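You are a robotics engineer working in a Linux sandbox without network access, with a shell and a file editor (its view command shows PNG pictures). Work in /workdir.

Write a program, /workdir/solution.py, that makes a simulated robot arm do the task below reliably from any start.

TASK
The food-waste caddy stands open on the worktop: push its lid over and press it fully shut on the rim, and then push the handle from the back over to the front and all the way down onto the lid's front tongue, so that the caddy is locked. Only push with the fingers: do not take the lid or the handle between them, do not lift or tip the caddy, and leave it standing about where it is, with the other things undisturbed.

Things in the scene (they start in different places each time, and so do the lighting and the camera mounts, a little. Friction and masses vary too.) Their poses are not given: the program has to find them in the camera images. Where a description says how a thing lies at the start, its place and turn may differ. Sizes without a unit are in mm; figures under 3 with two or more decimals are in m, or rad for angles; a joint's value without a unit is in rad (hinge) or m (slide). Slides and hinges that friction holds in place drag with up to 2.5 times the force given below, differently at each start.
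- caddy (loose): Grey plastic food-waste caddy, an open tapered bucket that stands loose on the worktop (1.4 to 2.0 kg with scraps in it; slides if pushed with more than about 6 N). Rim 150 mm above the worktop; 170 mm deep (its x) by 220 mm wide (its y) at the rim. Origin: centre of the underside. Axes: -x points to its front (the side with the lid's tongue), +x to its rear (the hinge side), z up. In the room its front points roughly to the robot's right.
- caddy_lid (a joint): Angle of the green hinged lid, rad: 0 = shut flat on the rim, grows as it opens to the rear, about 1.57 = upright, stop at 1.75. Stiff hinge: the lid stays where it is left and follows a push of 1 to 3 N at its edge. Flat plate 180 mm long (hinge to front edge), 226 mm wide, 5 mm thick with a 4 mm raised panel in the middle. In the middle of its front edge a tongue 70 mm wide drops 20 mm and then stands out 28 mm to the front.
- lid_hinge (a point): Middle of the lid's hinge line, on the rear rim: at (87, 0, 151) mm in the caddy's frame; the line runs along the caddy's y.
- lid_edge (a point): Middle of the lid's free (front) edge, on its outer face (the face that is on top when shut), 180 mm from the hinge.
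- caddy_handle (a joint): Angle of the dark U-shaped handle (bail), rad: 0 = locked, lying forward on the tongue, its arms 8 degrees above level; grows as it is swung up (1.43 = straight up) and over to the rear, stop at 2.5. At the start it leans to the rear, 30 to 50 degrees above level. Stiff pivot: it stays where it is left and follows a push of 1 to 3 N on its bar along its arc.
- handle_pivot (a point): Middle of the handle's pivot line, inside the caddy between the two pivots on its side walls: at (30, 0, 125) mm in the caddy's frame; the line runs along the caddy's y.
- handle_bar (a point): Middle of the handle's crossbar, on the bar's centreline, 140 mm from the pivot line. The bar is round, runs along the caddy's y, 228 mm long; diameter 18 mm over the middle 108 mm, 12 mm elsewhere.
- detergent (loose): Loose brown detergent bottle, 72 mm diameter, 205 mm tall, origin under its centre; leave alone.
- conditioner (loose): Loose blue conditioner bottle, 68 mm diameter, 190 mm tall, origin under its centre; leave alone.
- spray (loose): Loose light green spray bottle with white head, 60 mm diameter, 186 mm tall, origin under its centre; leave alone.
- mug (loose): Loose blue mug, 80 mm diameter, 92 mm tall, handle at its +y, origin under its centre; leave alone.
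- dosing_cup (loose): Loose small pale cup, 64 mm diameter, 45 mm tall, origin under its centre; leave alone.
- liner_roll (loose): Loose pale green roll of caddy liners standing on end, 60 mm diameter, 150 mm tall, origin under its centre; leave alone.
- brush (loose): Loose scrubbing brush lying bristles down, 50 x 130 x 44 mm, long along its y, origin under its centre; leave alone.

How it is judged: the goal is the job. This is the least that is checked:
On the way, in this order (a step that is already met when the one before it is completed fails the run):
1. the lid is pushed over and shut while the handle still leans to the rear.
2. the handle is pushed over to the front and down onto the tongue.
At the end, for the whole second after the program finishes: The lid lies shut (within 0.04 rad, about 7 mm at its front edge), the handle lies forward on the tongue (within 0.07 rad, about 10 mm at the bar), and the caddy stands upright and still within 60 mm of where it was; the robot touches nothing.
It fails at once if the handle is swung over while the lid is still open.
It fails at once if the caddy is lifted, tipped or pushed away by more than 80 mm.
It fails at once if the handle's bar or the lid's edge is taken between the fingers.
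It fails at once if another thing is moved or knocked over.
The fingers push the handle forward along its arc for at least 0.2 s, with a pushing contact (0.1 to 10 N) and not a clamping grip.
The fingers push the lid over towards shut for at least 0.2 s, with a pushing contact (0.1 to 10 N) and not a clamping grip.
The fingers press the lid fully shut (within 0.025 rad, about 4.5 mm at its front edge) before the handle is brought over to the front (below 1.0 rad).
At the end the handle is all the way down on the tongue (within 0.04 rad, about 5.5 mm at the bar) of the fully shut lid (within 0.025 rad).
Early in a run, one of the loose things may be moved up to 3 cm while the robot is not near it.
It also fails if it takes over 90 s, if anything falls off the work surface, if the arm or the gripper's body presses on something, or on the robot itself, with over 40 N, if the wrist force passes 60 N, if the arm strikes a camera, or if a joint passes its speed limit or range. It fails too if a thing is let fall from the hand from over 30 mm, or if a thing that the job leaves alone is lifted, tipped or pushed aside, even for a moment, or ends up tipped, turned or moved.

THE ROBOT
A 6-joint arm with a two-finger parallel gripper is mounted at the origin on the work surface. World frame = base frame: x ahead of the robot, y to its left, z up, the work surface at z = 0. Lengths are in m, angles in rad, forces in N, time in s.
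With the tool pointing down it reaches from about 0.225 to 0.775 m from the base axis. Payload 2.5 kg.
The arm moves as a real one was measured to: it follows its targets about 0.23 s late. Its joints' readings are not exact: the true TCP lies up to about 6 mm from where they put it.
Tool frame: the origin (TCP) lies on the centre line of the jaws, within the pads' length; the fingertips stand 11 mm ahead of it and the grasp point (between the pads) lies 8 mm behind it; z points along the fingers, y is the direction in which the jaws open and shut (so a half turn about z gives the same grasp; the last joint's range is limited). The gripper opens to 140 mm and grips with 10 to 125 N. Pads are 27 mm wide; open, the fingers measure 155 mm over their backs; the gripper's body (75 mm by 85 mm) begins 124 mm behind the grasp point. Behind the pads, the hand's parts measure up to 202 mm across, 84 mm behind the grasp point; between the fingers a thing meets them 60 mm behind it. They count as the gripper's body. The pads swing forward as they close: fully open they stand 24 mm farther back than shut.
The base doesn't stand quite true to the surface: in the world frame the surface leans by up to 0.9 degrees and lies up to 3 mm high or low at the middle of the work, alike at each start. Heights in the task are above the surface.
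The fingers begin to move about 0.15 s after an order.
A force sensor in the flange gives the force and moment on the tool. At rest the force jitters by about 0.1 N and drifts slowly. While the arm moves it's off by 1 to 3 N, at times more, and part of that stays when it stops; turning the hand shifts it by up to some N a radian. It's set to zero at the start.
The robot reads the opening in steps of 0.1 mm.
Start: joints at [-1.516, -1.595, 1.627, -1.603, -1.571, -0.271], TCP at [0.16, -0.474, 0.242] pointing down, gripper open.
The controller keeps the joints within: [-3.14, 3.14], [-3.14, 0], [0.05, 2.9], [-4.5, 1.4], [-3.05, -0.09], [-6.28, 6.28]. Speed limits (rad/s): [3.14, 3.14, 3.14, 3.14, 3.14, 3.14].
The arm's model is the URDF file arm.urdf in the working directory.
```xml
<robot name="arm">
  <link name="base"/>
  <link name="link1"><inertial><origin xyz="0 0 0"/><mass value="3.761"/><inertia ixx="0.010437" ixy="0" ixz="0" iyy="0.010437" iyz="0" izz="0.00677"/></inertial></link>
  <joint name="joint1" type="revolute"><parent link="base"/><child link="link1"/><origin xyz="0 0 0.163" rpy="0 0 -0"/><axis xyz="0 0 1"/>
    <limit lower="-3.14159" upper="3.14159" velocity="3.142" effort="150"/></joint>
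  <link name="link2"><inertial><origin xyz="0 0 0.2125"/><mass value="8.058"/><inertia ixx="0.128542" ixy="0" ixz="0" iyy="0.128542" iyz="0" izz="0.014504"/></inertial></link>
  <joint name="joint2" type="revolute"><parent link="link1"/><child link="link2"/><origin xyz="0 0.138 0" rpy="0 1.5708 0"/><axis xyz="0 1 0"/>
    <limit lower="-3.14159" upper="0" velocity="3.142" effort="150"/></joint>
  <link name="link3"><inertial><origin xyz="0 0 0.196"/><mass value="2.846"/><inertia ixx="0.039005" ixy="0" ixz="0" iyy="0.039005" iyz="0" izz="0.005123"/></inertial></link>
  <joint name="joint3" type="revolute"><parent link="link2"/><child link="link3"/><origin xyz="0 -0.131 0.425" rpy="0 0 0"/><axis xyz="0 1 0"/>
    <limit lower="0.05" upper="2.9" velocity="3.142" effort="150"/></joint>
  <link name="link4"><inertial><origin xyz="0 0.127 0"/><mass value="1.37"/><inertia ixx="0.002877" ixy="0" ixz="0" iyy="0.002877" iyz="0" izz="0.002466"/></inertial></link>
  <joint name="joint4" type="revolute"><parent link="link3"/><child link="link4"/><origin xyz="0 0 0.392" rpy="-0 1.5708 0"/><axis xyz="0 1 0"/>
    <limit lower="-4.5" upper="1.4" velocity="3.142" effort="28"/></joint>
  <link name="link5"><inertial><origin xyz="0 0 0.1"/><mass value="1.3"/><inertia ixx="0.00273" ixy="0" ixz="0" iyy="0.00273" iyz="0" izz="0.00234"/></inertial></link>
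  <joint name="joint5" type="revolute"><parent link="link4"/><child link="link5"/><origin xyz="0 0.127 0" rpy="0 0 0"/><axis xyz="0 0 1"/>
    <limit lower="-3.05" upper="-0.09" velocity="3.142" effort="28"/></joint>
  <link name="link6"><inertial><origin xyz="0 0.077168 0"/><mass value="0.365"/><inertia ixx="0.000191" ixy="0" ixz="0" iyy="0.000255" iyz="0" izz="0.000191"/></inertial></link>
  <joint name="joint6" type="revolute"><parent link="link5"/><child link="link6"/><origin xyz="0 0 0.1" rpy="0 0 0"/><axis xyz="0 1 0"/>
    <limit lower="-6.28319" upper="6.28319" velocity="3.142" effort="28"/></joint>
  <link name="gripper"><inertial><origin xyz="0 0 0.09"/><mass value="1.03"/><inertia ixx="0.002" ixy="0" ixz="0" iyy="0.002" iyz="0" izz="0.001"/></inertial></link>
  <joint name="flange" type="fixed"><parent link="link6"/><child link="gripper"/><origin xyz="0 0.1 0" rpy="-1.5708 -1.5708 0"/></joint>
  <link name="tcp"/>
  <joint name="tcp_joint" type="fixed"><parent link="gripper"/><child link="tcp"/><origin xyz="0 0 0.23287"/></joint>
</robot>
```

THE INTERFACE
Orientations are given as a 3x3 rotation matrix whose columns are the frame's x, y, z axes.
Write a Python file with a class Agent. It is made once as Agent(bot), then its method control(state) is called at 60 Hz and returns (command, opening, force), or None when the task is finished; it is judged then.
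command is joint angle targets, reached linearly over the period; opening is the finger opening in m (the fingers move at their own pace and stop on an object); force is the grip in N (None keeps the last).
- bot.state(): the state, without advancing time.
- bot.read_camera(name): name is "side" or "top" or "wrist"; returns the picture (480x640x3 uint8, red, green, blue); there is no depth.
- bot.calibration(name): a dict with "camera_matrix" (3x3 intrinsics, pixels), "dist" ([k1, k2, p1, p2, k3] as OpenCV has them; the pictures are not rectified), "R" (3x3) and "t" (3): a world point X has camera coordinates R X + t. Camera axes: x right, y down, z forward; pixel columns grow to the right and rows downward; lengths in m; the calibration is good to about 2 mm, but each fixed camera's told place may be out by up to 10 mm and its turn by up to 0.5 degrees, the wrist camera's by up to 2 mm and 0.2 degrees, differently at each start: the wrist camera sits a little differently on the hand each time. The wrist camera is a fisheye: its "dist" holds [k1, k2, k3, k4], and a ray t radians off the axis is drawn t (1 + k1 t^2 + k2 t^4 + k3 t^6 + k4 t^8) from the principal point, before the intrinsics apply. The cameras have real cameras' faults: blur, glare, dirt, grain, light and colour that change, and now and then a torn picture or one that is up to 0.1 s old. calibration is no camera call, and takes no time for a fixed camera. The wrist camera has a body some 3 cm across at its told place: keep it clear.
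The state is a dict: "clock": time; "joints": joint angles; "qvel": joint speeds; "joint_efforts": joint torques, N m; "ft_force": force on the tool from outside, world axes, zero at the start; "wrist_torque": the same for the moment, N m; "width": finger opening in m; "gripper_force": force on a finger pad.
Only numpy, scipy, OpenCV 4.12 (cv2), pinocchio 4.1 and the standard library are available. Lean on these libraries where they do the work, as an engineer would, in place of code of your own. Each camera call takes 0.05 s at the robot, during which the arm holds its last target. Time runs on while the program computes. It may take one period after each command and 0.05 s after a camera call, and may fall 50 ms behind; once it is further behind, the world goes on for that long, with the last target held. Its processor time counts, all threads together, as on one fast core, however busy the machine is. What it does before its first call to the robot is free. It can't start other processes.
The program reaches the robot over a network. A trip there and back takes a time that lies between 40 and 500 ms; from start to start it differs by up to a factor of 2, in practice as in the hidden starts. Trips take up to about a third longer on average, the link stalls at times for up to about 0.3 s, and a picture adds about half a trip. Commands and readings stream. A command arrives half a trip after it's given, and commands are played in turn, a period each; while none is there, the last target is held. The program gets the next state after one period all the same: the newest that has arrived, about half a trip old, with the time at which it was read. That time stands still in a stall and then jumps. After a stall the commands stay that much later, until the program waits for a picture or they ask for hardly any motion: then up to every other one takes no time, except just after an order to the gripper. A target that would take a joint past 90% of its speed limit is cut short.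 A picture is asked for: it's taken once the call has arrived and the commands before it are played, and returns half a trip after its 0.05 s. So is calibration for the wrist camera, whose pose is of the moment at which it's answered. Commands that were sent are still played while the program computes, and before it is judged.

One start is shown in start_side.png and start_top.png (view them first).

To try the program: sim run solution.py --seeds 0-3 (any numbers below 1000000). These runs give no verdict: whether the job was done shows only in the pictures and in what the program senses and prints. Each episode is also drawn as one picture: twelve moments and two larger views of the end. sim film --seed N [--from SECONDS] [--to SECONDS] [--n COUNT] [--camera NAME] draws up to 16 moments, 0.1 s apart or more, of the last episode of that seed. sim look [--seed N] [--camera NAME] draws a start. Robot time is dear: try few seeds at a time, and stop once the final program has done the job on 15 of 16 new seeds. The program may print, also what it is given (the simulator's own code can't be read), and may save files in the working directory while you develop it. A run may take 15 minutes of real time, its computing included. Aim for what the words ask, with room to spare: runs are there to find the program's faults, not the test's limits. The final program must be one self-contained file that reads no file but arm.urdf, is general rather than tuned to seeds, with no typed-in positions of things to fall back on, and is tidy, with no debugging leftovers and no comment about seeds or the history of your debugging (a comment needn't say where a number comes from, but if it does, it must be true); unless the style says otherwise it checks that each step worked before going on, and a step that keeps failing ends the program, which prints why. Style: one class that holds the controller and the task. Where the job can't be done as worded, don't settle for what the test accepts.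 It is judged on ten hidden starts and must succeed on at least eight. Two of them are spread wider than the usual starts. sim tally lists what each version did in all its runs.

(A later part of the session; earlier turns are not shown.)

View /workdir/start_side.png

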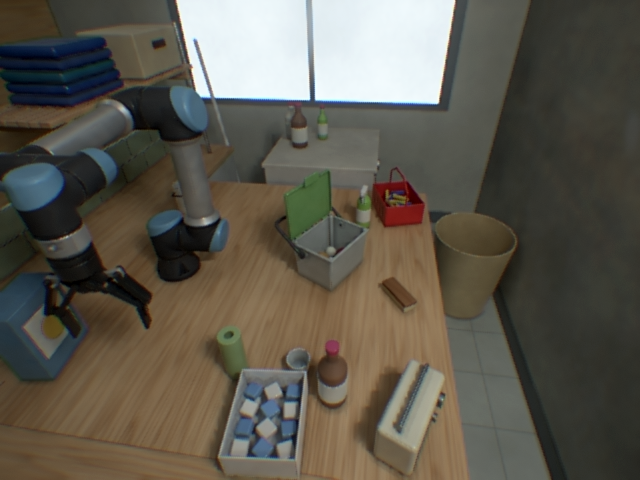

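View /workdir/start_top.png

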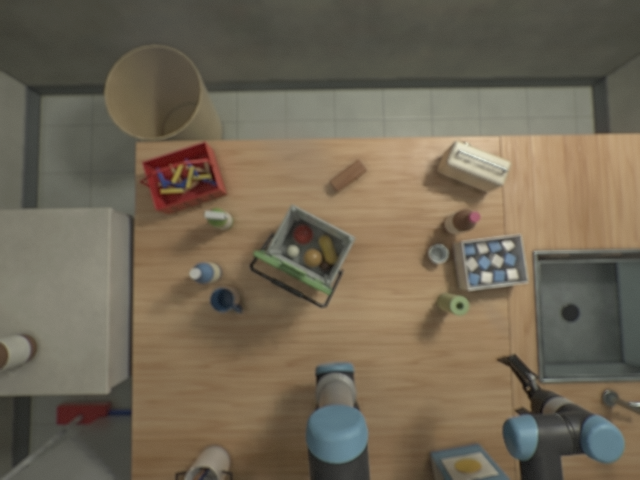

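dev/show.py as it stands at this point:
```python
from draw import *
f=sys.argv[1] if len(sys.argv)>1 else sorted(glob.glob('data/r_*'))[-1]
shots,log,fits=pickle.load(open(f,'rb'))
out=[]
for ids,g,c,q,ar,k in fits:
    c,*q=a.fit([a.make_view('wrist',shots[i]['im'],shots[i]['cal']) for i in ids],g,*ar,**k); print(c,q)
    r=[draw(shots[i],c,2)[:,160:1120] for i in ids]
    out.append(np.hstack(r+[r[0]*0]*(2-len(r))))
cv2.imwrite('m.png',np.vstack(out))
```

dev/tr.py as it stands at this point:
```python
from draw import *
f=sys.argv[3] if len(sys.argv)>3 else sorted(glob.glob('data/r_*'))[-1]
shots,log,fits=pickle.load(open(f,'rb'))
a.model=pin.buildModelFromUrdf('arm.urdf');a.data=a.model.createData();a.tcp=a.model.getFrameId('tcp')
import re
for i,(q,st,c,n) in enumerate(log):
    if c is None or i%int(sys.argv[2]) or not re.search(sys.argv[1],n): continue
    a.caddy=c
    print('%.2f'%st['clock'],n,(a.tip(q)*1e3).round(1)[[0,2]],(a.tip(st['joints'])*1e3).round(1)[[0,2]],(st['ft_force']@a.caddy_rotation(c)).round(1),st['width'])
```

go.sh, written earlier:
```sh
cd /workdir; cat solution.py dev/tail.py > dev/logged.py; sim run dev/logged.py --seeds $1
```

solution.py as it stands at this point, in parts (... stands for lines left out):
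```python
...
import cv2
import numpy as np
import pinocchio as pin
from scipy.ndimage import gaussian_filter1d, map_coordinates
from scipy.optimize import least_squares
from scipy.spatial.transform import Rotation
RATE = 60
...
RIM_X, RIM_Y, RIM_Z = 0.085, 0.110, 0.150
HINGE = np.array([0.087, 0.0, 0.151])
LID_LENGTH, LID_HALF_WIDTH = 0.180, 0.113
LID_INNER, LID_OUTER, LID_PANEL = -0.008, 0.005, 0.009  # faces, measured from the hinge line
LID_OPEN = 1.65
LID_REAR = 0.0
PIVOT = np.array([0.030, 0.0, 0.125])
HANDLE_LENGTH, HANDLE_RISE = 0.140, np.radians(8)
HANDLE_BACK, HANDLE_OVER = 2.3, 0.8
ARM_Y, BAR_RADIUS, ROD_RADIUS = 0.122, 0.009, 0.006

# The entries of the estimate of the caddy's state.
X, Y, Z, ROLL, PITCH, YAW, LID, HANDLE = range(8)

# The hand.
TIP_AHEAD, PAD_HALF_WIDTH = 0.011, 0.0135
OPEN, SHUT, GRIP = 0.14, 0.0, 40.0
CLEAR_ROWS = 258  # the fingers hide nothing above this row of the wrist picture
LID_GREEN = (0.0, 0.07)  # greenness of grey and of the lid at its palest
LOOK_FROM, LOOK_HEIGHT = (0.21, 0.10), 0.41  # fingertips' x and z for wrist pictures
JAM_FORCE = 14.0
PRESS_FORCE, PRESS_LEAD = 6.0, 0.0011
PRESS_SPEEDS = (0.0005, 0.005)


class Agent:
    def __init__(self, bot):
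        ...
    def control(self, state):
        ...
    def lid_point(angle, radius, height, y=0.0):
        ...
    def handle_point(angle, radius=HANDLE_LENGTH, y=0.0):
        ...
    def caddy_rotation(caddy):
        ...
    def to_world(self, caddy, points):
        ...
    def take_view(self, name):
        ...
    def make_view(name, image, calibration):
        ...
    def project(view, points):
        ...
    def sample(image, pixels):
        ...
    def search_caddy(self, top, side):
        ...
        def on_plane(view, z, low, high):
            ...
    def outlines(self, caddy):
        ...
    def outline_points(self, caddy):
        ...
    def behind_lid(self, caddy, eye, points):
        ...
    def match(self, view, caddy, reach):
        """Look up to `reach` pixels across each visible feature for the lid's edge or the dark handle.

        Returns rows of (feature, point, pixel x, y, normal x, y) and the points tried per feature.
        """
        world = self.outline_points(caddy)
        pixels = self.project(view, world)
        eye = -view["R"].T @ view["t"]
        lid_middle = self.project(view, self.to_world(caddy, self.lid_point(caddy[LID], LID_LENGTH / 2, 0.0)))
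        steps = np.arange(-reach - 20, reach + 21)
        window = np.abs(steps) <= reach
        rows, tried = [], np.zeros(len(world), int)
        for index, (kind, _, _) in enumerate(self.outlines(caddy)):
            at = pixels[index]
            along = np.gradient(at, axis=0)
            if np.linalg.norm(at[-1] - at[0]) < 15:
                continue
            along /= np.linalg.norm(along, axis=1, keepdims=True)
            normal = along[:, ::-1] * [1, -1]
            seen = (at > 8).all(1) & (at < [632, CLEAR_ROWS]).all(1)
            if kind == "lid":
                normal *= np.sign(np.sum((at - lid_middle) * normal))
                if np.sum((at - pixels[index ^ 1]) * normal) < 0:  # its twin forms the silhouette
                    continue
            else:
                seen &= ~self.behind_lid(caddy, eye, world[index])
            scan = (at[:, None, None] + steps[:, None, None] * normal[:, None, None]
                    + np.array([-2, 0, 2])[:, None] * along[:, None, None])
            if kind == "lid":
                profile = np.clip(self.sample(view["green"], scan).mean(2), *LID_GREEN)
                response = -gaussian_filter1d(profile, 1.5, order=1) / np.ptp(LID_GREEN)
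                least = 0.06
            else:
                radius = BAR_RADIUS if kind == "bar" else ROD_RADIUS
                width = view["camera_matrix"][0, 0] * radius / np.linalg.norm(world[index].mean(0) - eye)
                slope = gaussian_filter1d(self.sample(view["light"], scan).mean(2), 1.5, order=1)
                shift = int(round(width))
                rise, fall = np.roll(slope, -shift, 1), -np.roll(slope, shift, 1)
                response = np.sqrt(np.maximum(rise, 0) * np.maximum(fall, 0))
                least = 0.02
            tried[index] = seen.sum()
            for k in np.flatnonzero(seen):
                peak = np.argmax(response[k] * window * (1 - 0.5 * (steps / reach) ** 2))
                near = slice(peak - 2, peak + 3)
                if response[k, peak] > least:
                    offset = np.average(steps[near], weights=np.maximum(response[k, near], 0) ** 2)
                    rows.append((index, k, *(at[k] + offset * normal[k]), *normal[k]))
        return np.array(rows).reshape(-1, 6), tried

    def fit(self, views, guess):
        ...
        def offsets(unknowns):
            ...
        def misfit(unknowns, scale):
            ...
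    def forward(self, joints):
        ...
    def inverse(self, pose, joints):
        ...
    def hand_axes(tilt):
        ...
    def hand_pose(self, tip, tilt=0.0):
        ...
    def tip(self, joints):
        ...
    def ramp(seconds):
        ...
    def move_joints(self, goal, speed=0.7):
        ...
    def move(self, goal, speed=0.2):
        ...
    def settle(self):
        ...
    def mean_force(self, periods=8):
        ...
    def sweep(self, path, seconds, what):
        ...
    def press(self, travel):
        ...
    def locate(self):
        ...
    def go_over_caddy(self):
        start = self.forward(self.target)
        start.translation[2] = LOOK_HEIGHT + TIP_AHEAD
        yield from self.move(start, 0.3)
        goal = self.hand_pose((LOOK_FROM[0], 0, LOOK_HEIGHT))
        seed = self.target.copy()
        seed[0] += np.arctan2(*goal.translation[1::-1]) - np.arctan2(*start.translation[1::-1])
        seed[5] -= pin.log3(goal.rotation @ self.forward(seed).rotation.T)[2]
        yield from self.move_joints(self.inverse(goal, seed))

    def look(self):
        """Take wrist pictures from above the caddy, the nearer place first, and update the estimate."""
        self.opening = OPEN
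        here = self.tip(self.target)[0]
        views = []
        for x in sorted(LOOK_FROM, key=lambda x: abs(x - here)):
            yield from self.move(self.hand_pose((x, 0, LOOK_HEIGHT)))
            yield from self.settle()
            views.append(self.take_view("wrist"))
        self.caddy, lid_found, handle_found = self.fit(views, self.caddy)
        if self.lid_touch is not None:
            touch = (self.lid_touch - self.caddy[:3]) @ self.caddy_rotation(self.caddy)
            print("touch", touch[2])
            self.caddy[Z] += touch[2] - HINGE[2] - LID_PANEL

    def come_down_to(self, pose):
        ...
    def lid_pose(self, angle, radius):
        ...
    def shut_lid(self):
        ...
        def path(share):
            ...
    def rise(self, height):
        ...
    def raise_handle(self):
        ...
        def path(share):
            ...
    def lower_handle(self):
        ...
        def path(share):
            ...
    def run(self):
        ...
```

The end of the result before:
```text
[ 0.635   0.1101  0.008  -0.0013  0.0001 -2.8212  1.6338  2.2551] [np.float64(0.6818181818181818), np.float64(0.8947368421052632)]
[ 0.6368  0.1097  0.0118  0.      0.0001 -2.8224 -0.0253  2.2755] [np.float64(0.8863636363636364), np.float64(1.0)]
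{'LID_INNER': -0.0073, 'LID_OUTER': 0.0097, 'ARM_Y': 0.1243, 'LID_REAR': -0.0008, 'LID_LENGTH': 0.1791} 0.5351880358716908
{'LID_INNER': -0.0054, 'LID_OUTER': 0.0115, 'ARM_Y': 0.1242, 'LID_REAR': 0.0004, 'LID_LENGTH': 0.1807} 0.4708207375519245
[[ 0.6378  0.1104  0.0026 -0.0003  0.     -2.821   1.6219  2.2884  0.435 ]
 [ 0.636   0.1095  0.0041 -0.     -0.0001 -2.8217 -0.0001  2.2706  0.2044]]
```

```bash
cd /workdir; sed -i 's/ROD_RADIUS = 0.122/ROD_RADIUS = 0.124/' solution.py; bash dev/go.sh 2-2; python3 dev/show.py;  python3 dev/tr.py 'handle|press' 20
```

View /workdir/m.png

View /workdir/pics/film_3_2.png

```text
seed 2: stopped at 6.71 s: the program stopped with an error, or used up its computing time (6.71 s, 0.42 s of it while the program computed)
  peaks (forces smoothed over 0.04 s; joint_speed as a share of its limit): {'wrist_N': 1.06, 'joint_speed': 0.27}
  printed:
    Traceback (most recent call last):
      File "/workdir/dev/logged.py", line 512, in control
        r=super().control(st)
      File "/workdir/dev/logged.py", line 58, in control
        next(self.script)
        ~~~~^^^^^^^^^^^^^
      File "/workdir/dev/logged.py", line 489, in run
        yield from self.look()
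      File "/workdir/dev/logged.py", line 396, in look
        self.caddy, lid_found, handle_found = self.fit(views, self.caddy)
                                              ~~~~~~~~^^^^^^^^^^^^^^^^^^^
      File "/workdir/dev/logged.py", line 509, in fit
        r=super().fit(views,guess,*a,**k); s.fits.append(([v['id'] for v in views],guess.copy(),r[0].copy(),r[1:],a,k))
      File "/workdir/dev/logged.py", line 259, in fit
        matches = [self.match(view, unknowns, reach) for view in views]
                   ~~~~~~~~~~^^^^^^^^^^^^^^^^^^^^^^^
      File "/workdir/dev/logged.py", line 232, in match
        offset = np.average(steps[near], weights=np.maximum(response[k, near], 0) ** 2)
    ZeroDivisionError: Weights sum to zero, can't be normalized
seed 2 drawn, picture: /workdir/pics/film_3_2.png
1 run
[ 0.6339  0.1096  0.001  -0.0013  0.0002 -2.8207  1.6223  2.244 ] [np.float64(0.8837209302325582), np.float64(0.8041237113402062)]
[ 0.6368  0.1099  0.0059 -0.      0.0001 -2.8221  0.004   2.2798] [np.float64(0.8522727272727273), np.float64(1.0)]
17.04 shut_lid/press [-37.5 172.1] [-36.5 172. ] [-3.2 -7.4 -0.1] 0.0
17.37 shut_lid/press [-37.5 171.4] [-37.4 172. ] [-4.1 -7.4 -0.5] 0.0
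17.70 shut_lid/press [-37.5 170.8] [-37.5 171.4] [-4.1 -7.9 -0.3] 0.0
18.04 shut_lid/press [-37.5 170.1] [-37.5 170.7] [-3.8 -8.  -0.1] 0.0
18.37 shut_lid/press [-37.5 169.4] [-37.5 170.1] [-4.  -7.5  0.6] 0.0
18.71 shut_lid/press [-37.5 168.8] [-37.5 169.4] [-3.6 -7.3  0.2] 0.0
19.03 shut_lid/press [-37.5 168.1] [-37.5 168.8] [-3.5 -7.   1. ] 0.0
19.37 shut_lid/press [-37.5 167.4] [-37.6 168.2] [-4. -7.  1.] -0.0
19.70 shut_lid/press [-37.5 166.8] [-37.6 167.6] [-4.3 -7.   1.2] -0.0
20.04 shut_lid/press [-37.5 166.1] [-37.6 166.9] [-4.  -7.1  1.2] -0.0
20.38 shut_lid/press [-37.5 165.4] [-37.6 166.2] [-4.2 -7.1  1. ] -0.0
20.70 shut_lid/press [-37.5 164.8] [-37.7 165.5] [-4.6 -7.2  1.3] -0.0
21.03 shut_lid/press [-37.5 164.1] [-37.6 164.9] [-4.3 -7.3  1. ] -0.0
21.37 shut_lid/press [-37.5 163.4] [-37.6 164.2] [-4.9 -7.2  1. ] -0.0
21.70 shut_lid/press [-37.5 162.8] [-37.7 163.5] [-4.5 -7.2  1.4] -0.0
22.03 shut_lid/press [-37.5 162.1] [-37.6 162.9] [-4.6 -7.7  0.8] -0.0
22.37 shut_lid/press [-37.5 161.4] [-37.6 162.2] [-4.7 -7.6  1.3] -0.0
22.71 shut_lid/press [-37.5 160.8] [-37.6 161.5] [-4.7 -7.6  1.1] -0.0
23.03 shut_lid/press [-37.5 160.1] [-37.6 160.9] [-4.6 -7.7  1.2] -0.0
23.38 shut_lid/press [-37.5 159.4] [-37.6 160.2] [-4.5 -7.5  1.7] -0.0
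23.70 shut_lid/press [-37.5 158.8] [-37.6 159.6] [-4.9 -7.9  1.1] -0.0
24.04 shut_lid/press [-37.5 158.1] [-37.6 158.9] [-4.9 -7.8  1.1] -0.0
24.37 shut_lid/press [-37.5 157.4] [-37.6 158.2] [-5.  -7.7  1.1] -0.0
24.70 shut_lid/press [-37.5 156.8] [-37.7 157.6] [-4.8 -8.   1.2] -0.0
25.04 shut_lid/press [-37.5 156.1] [-37.6 156.8] [-4.7 -7.7  1.4] -0.0
25.38 shut_lid/press [-37.5 155.4] [-37.6 156.2] [-4.6 -7.8  0.9] -0.0
25.71 shut_lid/press [-37.5 154.8] [-37.6 155.5] [-5.4 -7.7  1.1] -0.0
26.03 shut_lid/press [-37.5 154.1] [-37.6 154.9] [-4.8 -7.6  1.4] -0.0
26.38 shut_lid/press [-37.5 153.4] [-37.6 154.2] [-5.1 -7.6  0.7] -0.0
26.71 shut_lid/press [-37.5 152.8] [-37.6 153.6] [-4.4 -7.4  1.1] -0.0
27.04 shut_lid/press [-37.5 152.1] [-37.6 152.9] [-4.8 -7.4  1.1] -0.0
27.37 shut_lid/press [-37.5 151.4] [-37.6 152.2] [-4.7 -7.4  0.9] -0.0
27.70 shut_lid/press [-37.5 150.8] [-37.6 151.5] [-4.7 -7.3  0.8] -0.0
28.04 shut_lid/press [-37.5 150.1] [-37.6 150.8] [-4.9 -7.6  0.9] -0.0
28.38 shut_lid/press [-37.5 149.4] [-37.6 150.2] [-5.1 -7.3  0.6] -0.0
28.71 shut_lid/press [-37.5 148.8] [-37.6 149.5] [-4.9 -7.4  0.5] -0.0
29.04 shut_lid/press [-37.5 148.1] [-37.7 148.9] [-5.1 -7.4  0.8] -0.0
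```

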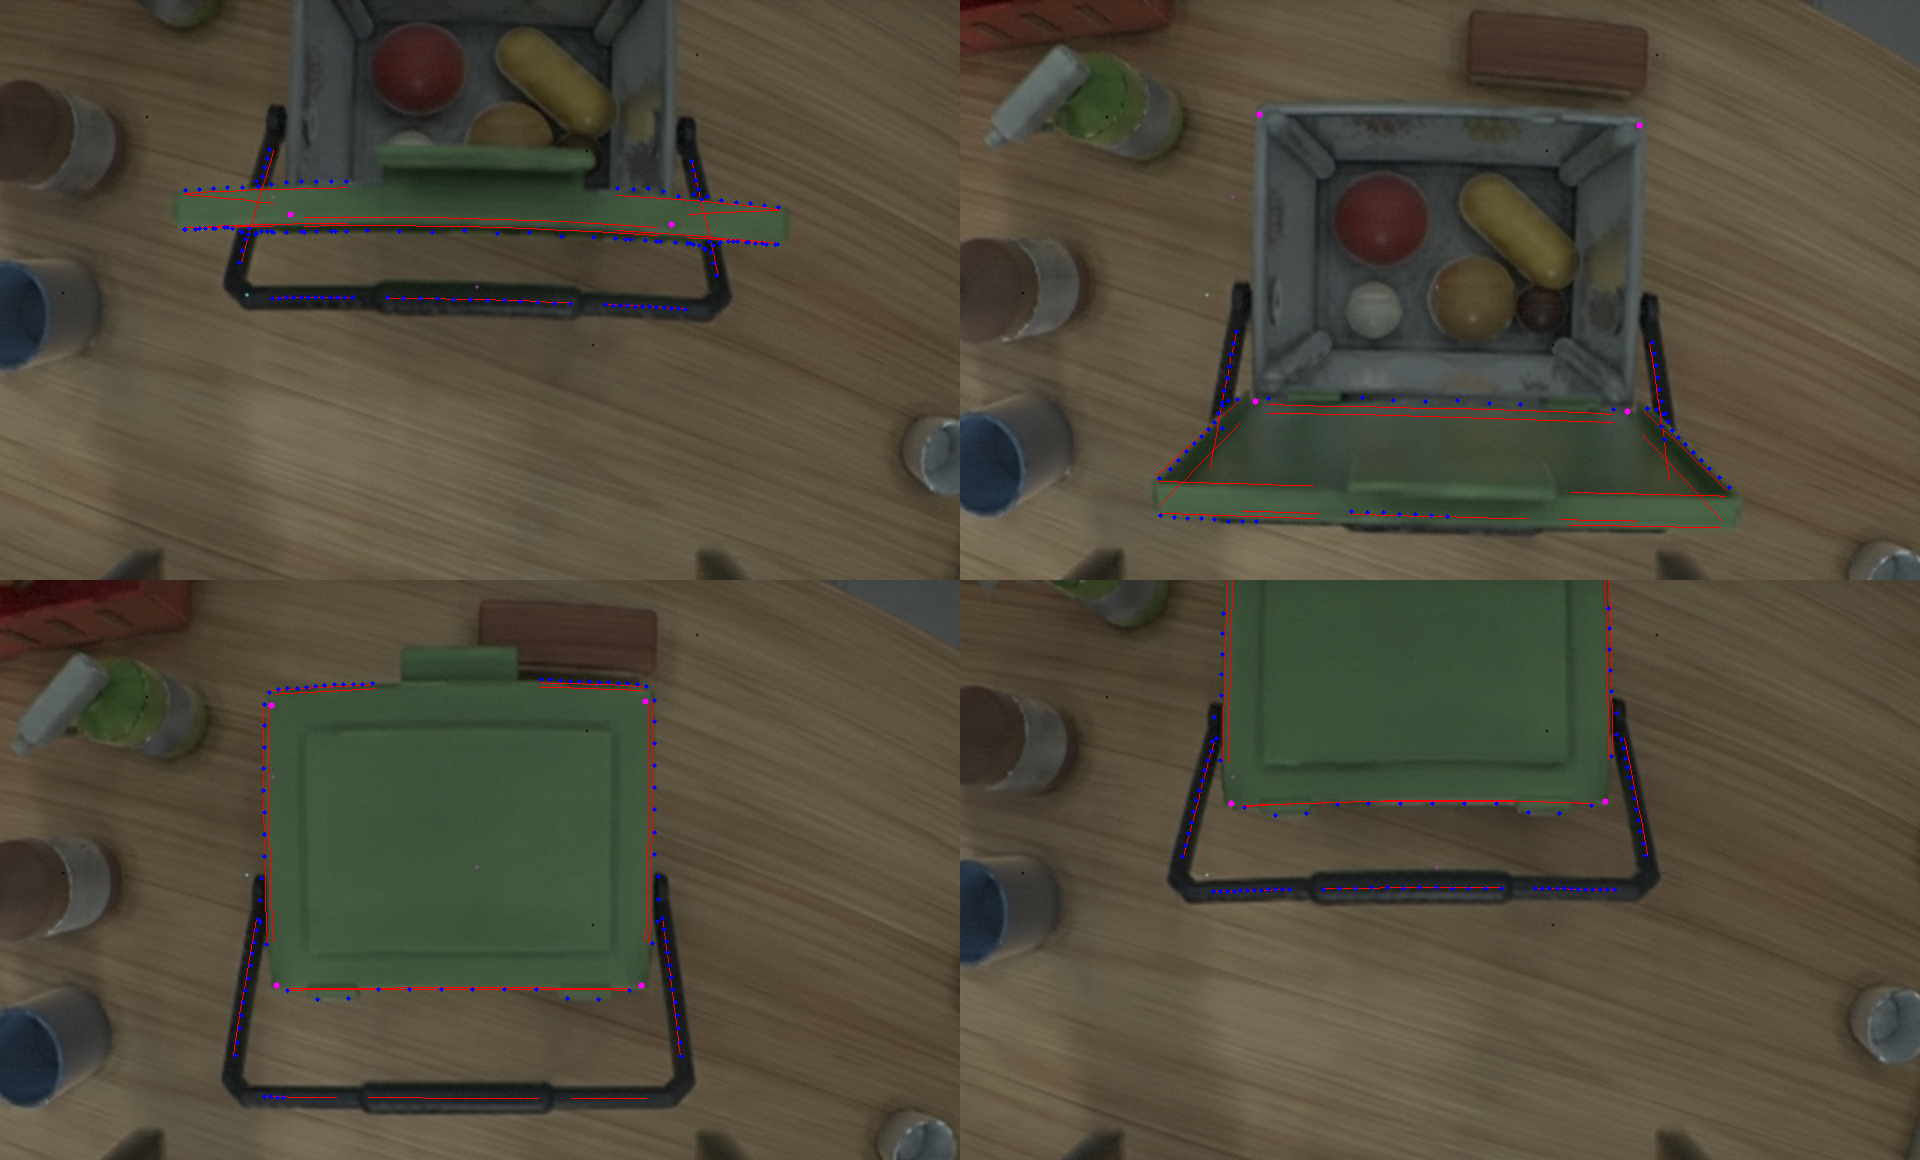

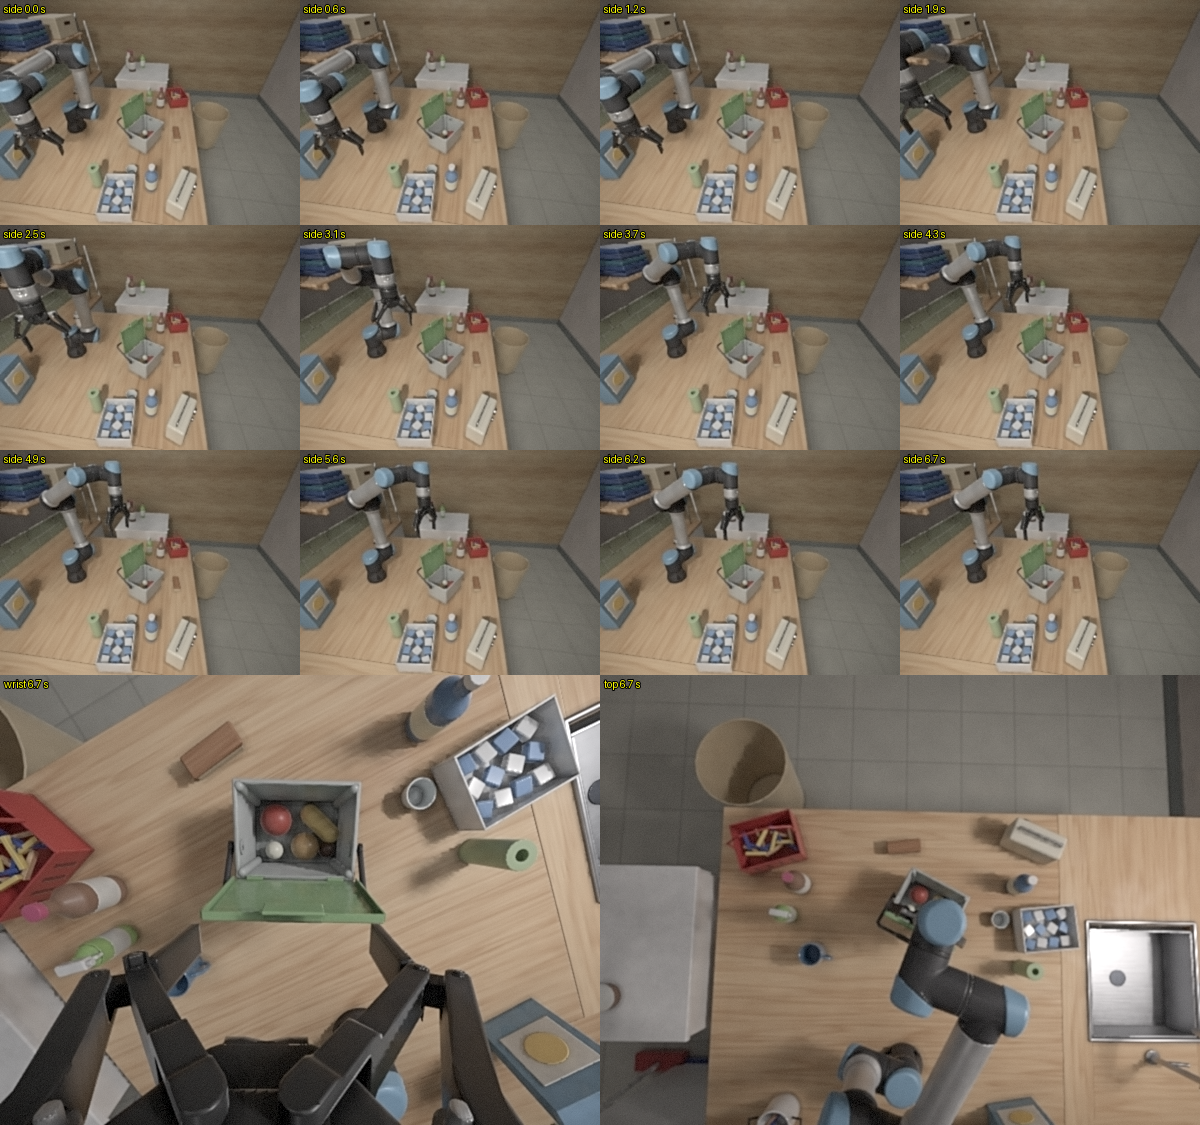

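```bash
cd /workdir; python3 - <<'EOF'
s=open('solution.py').read()
def rep(a,b):
    global s
    assert a in s,a
    s=s.replace(a,b)
rep("""                peak = np.argmax(response[k] * window * (1 - 0.5 * (steps / reach) ** 2))
                near = slice(peak - 2, peak + 3)
                if response[k, peak] > least:""","""                peak = np.argmax(response[k] * window)
                near = slice(peak - 2, peak + 3)
                if window[peak] > 0 and response[k, peak] > least:""")
rep("window = np.abs(steps) <= reach","window = np.where(np.abs(steps) <= reach, 1 - 0.5 * (steps / reach) ** 2, 0)")
rep("LOOK_FROM, LOOK_HEIGHT = (0.21, 0.10), 0.41  # fingertips' x and z for wrist pictures","""# Where the fingertips stand, in the caddy's frame, for the wrist pictures of each stage.
LOOK_OPEN = ((0.22, 0, 0.41), (0.13, 0, 0.41))
LOOK_SHUT = ((0.08, 0, 0.34), (0.19, 0, 0.34))
LOOK_LOCKED = ((0.02, 0, 0.32), (0.08, 0, 0.33))""")
rep("start.translation[2] = LOOK_HEIGHT + TIP_AHEAD\n        yield from self.move(start, 0.3)\n        goal = self.hand_pose((LOOK_FROM[0], 0, LOOK_HEIGHT))","goal = self.hand_pose(LOOK_OPEN[0])\n        start.translation[2] = goal.translation[2]\n        yield from self.move(start, 0.3)")
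rep("def look(self):","def look(self, places):")
rep("""        here = self.tip(self.target)[0]
""","")
rep("""for x in sorted(LOOK_FROM, key=lambda x: abs(x - here)):
            yield from self.move(self.hand_pose((x, 0, LOOK_HEIGHT)))""","""for place in places:
            yield from self.move(self.hand_pose(place))""")
s=s.replace("self.look()","self.look(LOOK_OPEN)",1).replace("self.look()","self.look(LOOK_SHUT)",1).replace("self.look()","self.look(LOOK_LOCKED)",1)
open('solution.py','w').write(s)
EOF
bash dev/go.sh 2-2; python3 dev/show.py;  python3 dev/tr.py 'handle|press' 20
```

View /workdir/m.png

View /workdir/pics/film_4_2.png

```text
seed 2: ran (51.7 s, 1.29 s of it while the program computed)
  peaks (forces smoothed over 0.04 s; joint_speed as a share of its limit): {'wrist_N': 9.59, 'joint_speed': 0.27}
  printed:
    fit t=6.3 [0.5757, -0.0791, 0.0031, -0.0021, 0.0001, 2.6829, 1.6728, 2.3839] [0.78, 0.9]
    fit t=26.1 [0.575, -0.0797, 0.0025, -0.0002, -0.0001, 2.6804, -0.0154, 2.3754] [0.85, 1.0]
    touch 0.1571186622463765
    bar True [-1.12119639e-01 -9.50454502e-06  1.57748139e-01]
    fit t=49.6 [0.5737, -0.0803, 0.0071, -0.0004, 0.0002, 2.6808, 0.0117, -0.0355] [0.88, 1.0]
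    touch 0.15248082004713584
    data/r_219680918.pkl
seed 2 drawn, picture: /workdir/pics/film_4_2.png
1 run
[ 0.5757 -0.0791  0.0031 -0.0021  0.0001  2.6829  1.6728  2.3839] [np.float64(0.782051282051282), np.float64(0.9009009009009009)]
[ 0.575  -0.0797  0.0025 -0.0002 -0.0001  2.6804 -0.0154  2.3754] [np.float64(0.8488372093023255), np.float64(1.0)]
[ 0.5737 -0.0803  0.0071 -0.0004  0.0002  2.6808  0.0117 -0.0355] [np.float64(0.8773584905660378), np.float64(1.0)]
15.28 shut_lid/press/settle [-32.9 169.5] [-32.9 167.7] [ 1.  -1.4 -0. ] -0.0
15.61 shut_lid/press/mean_force [-32.9 169.5] [-32.9 169.4] [ 0.9 -1.7  0.6] -0.0
15.93 shut_lid/press [-32.9 168.5] [-32.9 169.5] [ 0.9 -1.8  0.5] -0.0
16.27 shut_lid/press [-32.9 167.6] [-32.9 168.6] [ 0.5 -1.   0.4] -0.0
16.61 shut_lid/press [-32.9 166.6] [-32.9 167.5] [ 0.8 -1.9  0.2] -0.0
16.93 shut_lid/press [-32.9 165.7] [-32.9 166.8] [ 0.7 -1.   1.7] -0.0
17.27 shut_lid/press [-32.9 164.9] [-33.  165.9] [ 0.3 -1.3  1.4] -0.0
17.61 shut_lid/press [-32.9 164.1] [-33.  165.1] [-0.2 -1.3  1.5] -0.0
17.93 shut_lid/press [-32.9 163.4] [-33.1 164.4] [-0.3 -1.3  1.7] -0.0
18.27 shut_lid/press [-32.9 162.6] [-33.1 163.6] [-0.4 -1.6  1.9] -0.0
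18.60 shut_lid/press [-32.9 161.8] [-33.2 162.8] [-0.8 -1.9  1.5] -0.0
18.94 shut_lid/press [-32.9 161.1] [-33.2 162.1] [-0.8 -2.   1.8] -0.0
19.27 shut_lid/press [-32.9 160.3] [-33.2 161.3] [-0.7 -1.6  1.9] -0.0
19.60 shut_lid/press [-32.9 159.6] [-33.2 160.6] [-0.6 -1.8  1.7] -0.0
19.93 shut_lid/press [-32.9 158.9] [-33.2 159.9] [-1.  -1.5  1.5] -0.0
20.27 shut_lid/press [-32.9 158.1] [-33.2 159.1] [-0.7 -1.7  1.1] -0.0
20.60 shut_lid/press [-32.9 157.4] [-33.2 158.4] [-1.  -1.5  1.4] 0.0
20.93 shut_lid/press [-32.9 156.7] [-33.2 157.7] [-1.2 -1.9  1.7] 0.0
21.27 shut_lid/press [-32.9 156. ] [-33.2 157. ] [-1.  -1.5  1.8] 0.0
21.60 shut_lid/press/mean_force [-32.9 155.5] [-33.3 156.6] [ 0.8 -1.3  6.8] 0.0
26.78 raise_handle/come_down_to/move [187.8 343.4] [189.6 343.4] [-0.3 -1.   0.2] 0.140012
27.12 raise_handle/come_down_to/move [181.1 343.7] [187.1 343.3] [ 0.6 -1.2 -0.5] 0.06560400000000001
27.44 raise_handle/come_down_to/move [174.9 344.4] [180.9 343.4] [ 1.2 -0.8  0.1] 0.0
27.78 raise_handle/come_down_to/move [173.7 339.9] [175.2 344.1] [ 1.3 -1.2  0.7] 0.0
28.11 raise_handle/come_down_to/move [173.7 303.7] [173.8 337.7] [ 1.4 -1.3  1.9] 0.0
28.44 raise_handle/come_down_to/move [173.7 247.9] [173.4 302.9] [ 0.5 -1.9  0.7] 0.0
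28.77 raise_handle/come_down_to/move [173.7 192.7] [173.1 248.8] [ 1.4 -1.9  0.9] 0.0
29.11 raise_handle/come_down_to/move [173.7 157.9] [173.1 194.8] [ 0.3 -1.1  0.4] 0.0
29.44 raise_handle/come_down_to/settle [173.7 154.2] [173.6 161. ] [ 1.  -1.2  1.5] 0.0
29.77 raise_handle/come_down_to/settle [173.7 154.2] [173.7 154.7] [ 1.4 -1.3  0.6] 0.0
30.11 raise_handle/move [168.2 154.2] [173.6 154.2] [ 1.3 -0.9  0.7] 0.0
30.44 raise_handle/move [159.  154.2] [167.9 154.3] [ 1.3 -1.   0.5] 0.0
30.78 raise_handle/sweep [158.2 155.7] [160.  154.2] [ 1.5 -1.3  0.4] 0.0
31.12 raise_handle/sweep [155.3 163.2] [158.1 156.2] [ 0.8 -1.3  0.4] 0.0
31.44 raise_handle/sweep [149.5 175.5] [155.2 163.4] [ 0.6 -1.6  0.3] 0.0
31.77 raise_handle/sweep [141.1 191. ] [149.5 175.3] [ 1.7 -1.2 -2.4] 0.0
32.12 raise_handle/sweep [129.3 207.7] [140.9 190.9] [ 2.5 -0.6 -2.6] 0.0
32.44 raise_handle/sweep [113.4 223.3] [129.4 207. ] [ 2.9 -1.4 -1.9] 0.0
32.77 raise_handle/sweep [ 93.9 235.8] [115.8 220.8] [ 2.2 -0.9 -1.5] 0.0
33.11 raise_handle/sweep [ 72.  243.8] [ 98.8 232.7] [ 2.8 -0.1 -2. ] 0.0
33.44 raise_handle/sweep [ 49.4 246.7] [ 77.5 242. ] [2.8 0.1 1.4] -0.0
33.77 raise_handle/sweep [ 27.9 244.8] [ 55.  246.4] [ 3.2 -1.   2.2] -0.0
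34.11 raise_handle/sweep [  8.3 238.4] [ 33.2 245.7] [ 2.2 -1.8  2.3] -0.0
34.44 raise_handle/sweep [ -8.  229.5] [ 13.1 240.2] [ 2.5 -1.2  1.8] -0.0
34.78 raise_handle/sweep [-20.1 220.8] [ -3.8 231.9] [ 1.7 -0.3  1.5] -0.0
35.11 raise_handle/sweep [-27.5 214.3] [-16.1 223.8] [ 1.9 -1.5  0.7] -0.0
35.44 raise_handle/sweep [-30.1 211.9] [-25.1 216.5] [ 2.2 -1.4  1.6] -0.0
35.77 raise_handle/move [-20.6 211.9] [-29.2 212.6] [ 1.1 -1.8  1.5] -0.0
36.11 raise_handle/rise/move [-20.1 236.1] [-23.1 212.1] [ 1.4 -1.9 -0.2] -0.0
36.45 raise_handle/rise/move [-20.1 266.9] [-20.4 229.5] [ 0.3 -0.5 -0.9] -0.0
36.77 lower_handle/come_down_to/move [-24.2 267. ] [-20.5 260.7] [ 0.2 -1.7 -0.2] -0.0
37.11 lower_handle/come_down_to/move [-31.1 267.3] [-23.4 266.4] [-0.1 -1.8 -0.2] -0.0
37.44 lower_handle/come_down_to/move [-33.6 266.3] [-30.  266.9] [ 1.6 -1.1 -0.2] -0.0
37.78 lower_handle/come_down_to/move [-33.6 255. ] [-33.2 266.5] [ 0.9 -1.7  0.6] -0.0
38.11 lower_handle/come_down_to/settle [-33.6 254.9] [-33.6 257.5] [ 0.4 -0.7  0.4] -0.0
38.44 lower_handle/sweep/mean_force [-33.6 254.9] [-33.6 255.1] [ 0.6 -1.   0.8] -0.0
38.78 lower_handle/sweep [-36.7 253.2] [-33.7 254.9] [ 0.9 -1.4  0.8] -0.0
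39.11 lower_handle/sweep [-45.4 247.8] [-36.9 253.1] [ 1.  -1.3  0.1] -0.0
39.44 lower_handle/sweep [-58.3 239. ] [-45.3 248. ] [ 1.7 -1.6  1.2] 0.0
39.77 lower_handle/sweep [-72.7 226.7] [-57.8 239.3] [ 2.3 -1.6  1.3] -0.0
40.11 lower_handle/sweep [-86.2 211.7] [-72.  227.3] [ 2.4 -1.4  1. ] -0.0
40.44 lower_handle/sweep [-97.1 195.6] [-85.4 212.5] [ 2.7 -1.8  1.6] -0.0
40.77 lower_handle/sweep [-104.9  180.4] [-95.4 198.4] [ 1.8 -1.5  1.1] -0.0
41.12 lower_handle/sweep [-109.6  168.5] [-103.6  183.1] [ 1.8 -1.2  0.9] -0.0
41.44 lower_handle/sweep [-111.6  162.3] [-108.6  170.9] [ 1.8 -0.8  1.1] -0.0
41.78 lower_handle/rise/move [-111.7  163.1] [-111.1  163.4] [ 1.9 -1.2  0.8] -0.0
42.11 lower_handle/press/settle [-111.7  163.8] [-111.6  163. ] [ 1.1 -1.4 -0. ] -0.0
42.44 lower_handle/press [-111.7  163.3] [-111.7  163.7] [ 0.9 -1.3  0.2] -0.0
42.77 lower_handle/press [-111.7  162.3] [-111.7  163.3] [ 1.1 -1.1  0.1] -0.0
43.11 lower_handle/press [-111.7  161.4] [-111.7  162.4] [ 1.5 -1.   1.4] -0.0
43.45 lower_handle/press [-111.7  160.6] [-111.8  161.6] [ 0.2 -1.5  1.7] -0.0
43.77 lower_handle/press [-111.7  159.9] [-111.9  160.9] [-0.6 -1.6  2.1] -0.0
44.12 lower_handle/press [-111.7  159.2] [-112.   160.2] [-1.4 -1.1  1.6] -0.0
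44.45 lower_handle/press [-111.7  158.5] [-112.   159.5] [-0.9 -1.2  1.8] -0.0
44.77 lower_handle/press [-111.7  157.8] [-112.   158.8] [-1.4 -1.5  2.2] -0.0
45.11 lower_handle/press [-111.7  157.1] [-112.   158.1] [-1.1 -1.5  1.7] -0.0
45.44 lower_handle/press [-111.7  156.7] [-112.1  157.8] [ 0.5 -1.3  6.2] 0.0
45.77 lower_handle/rise/move [-111.7  159.6] [-112.1  157.7] [ 1.3 -0.8  8.5] 0.0
46.12 lower_handle/rise/move [-111.7  200.5] [-111.6  162.8] [ 1.  -1.  -1.1] 0.0
```

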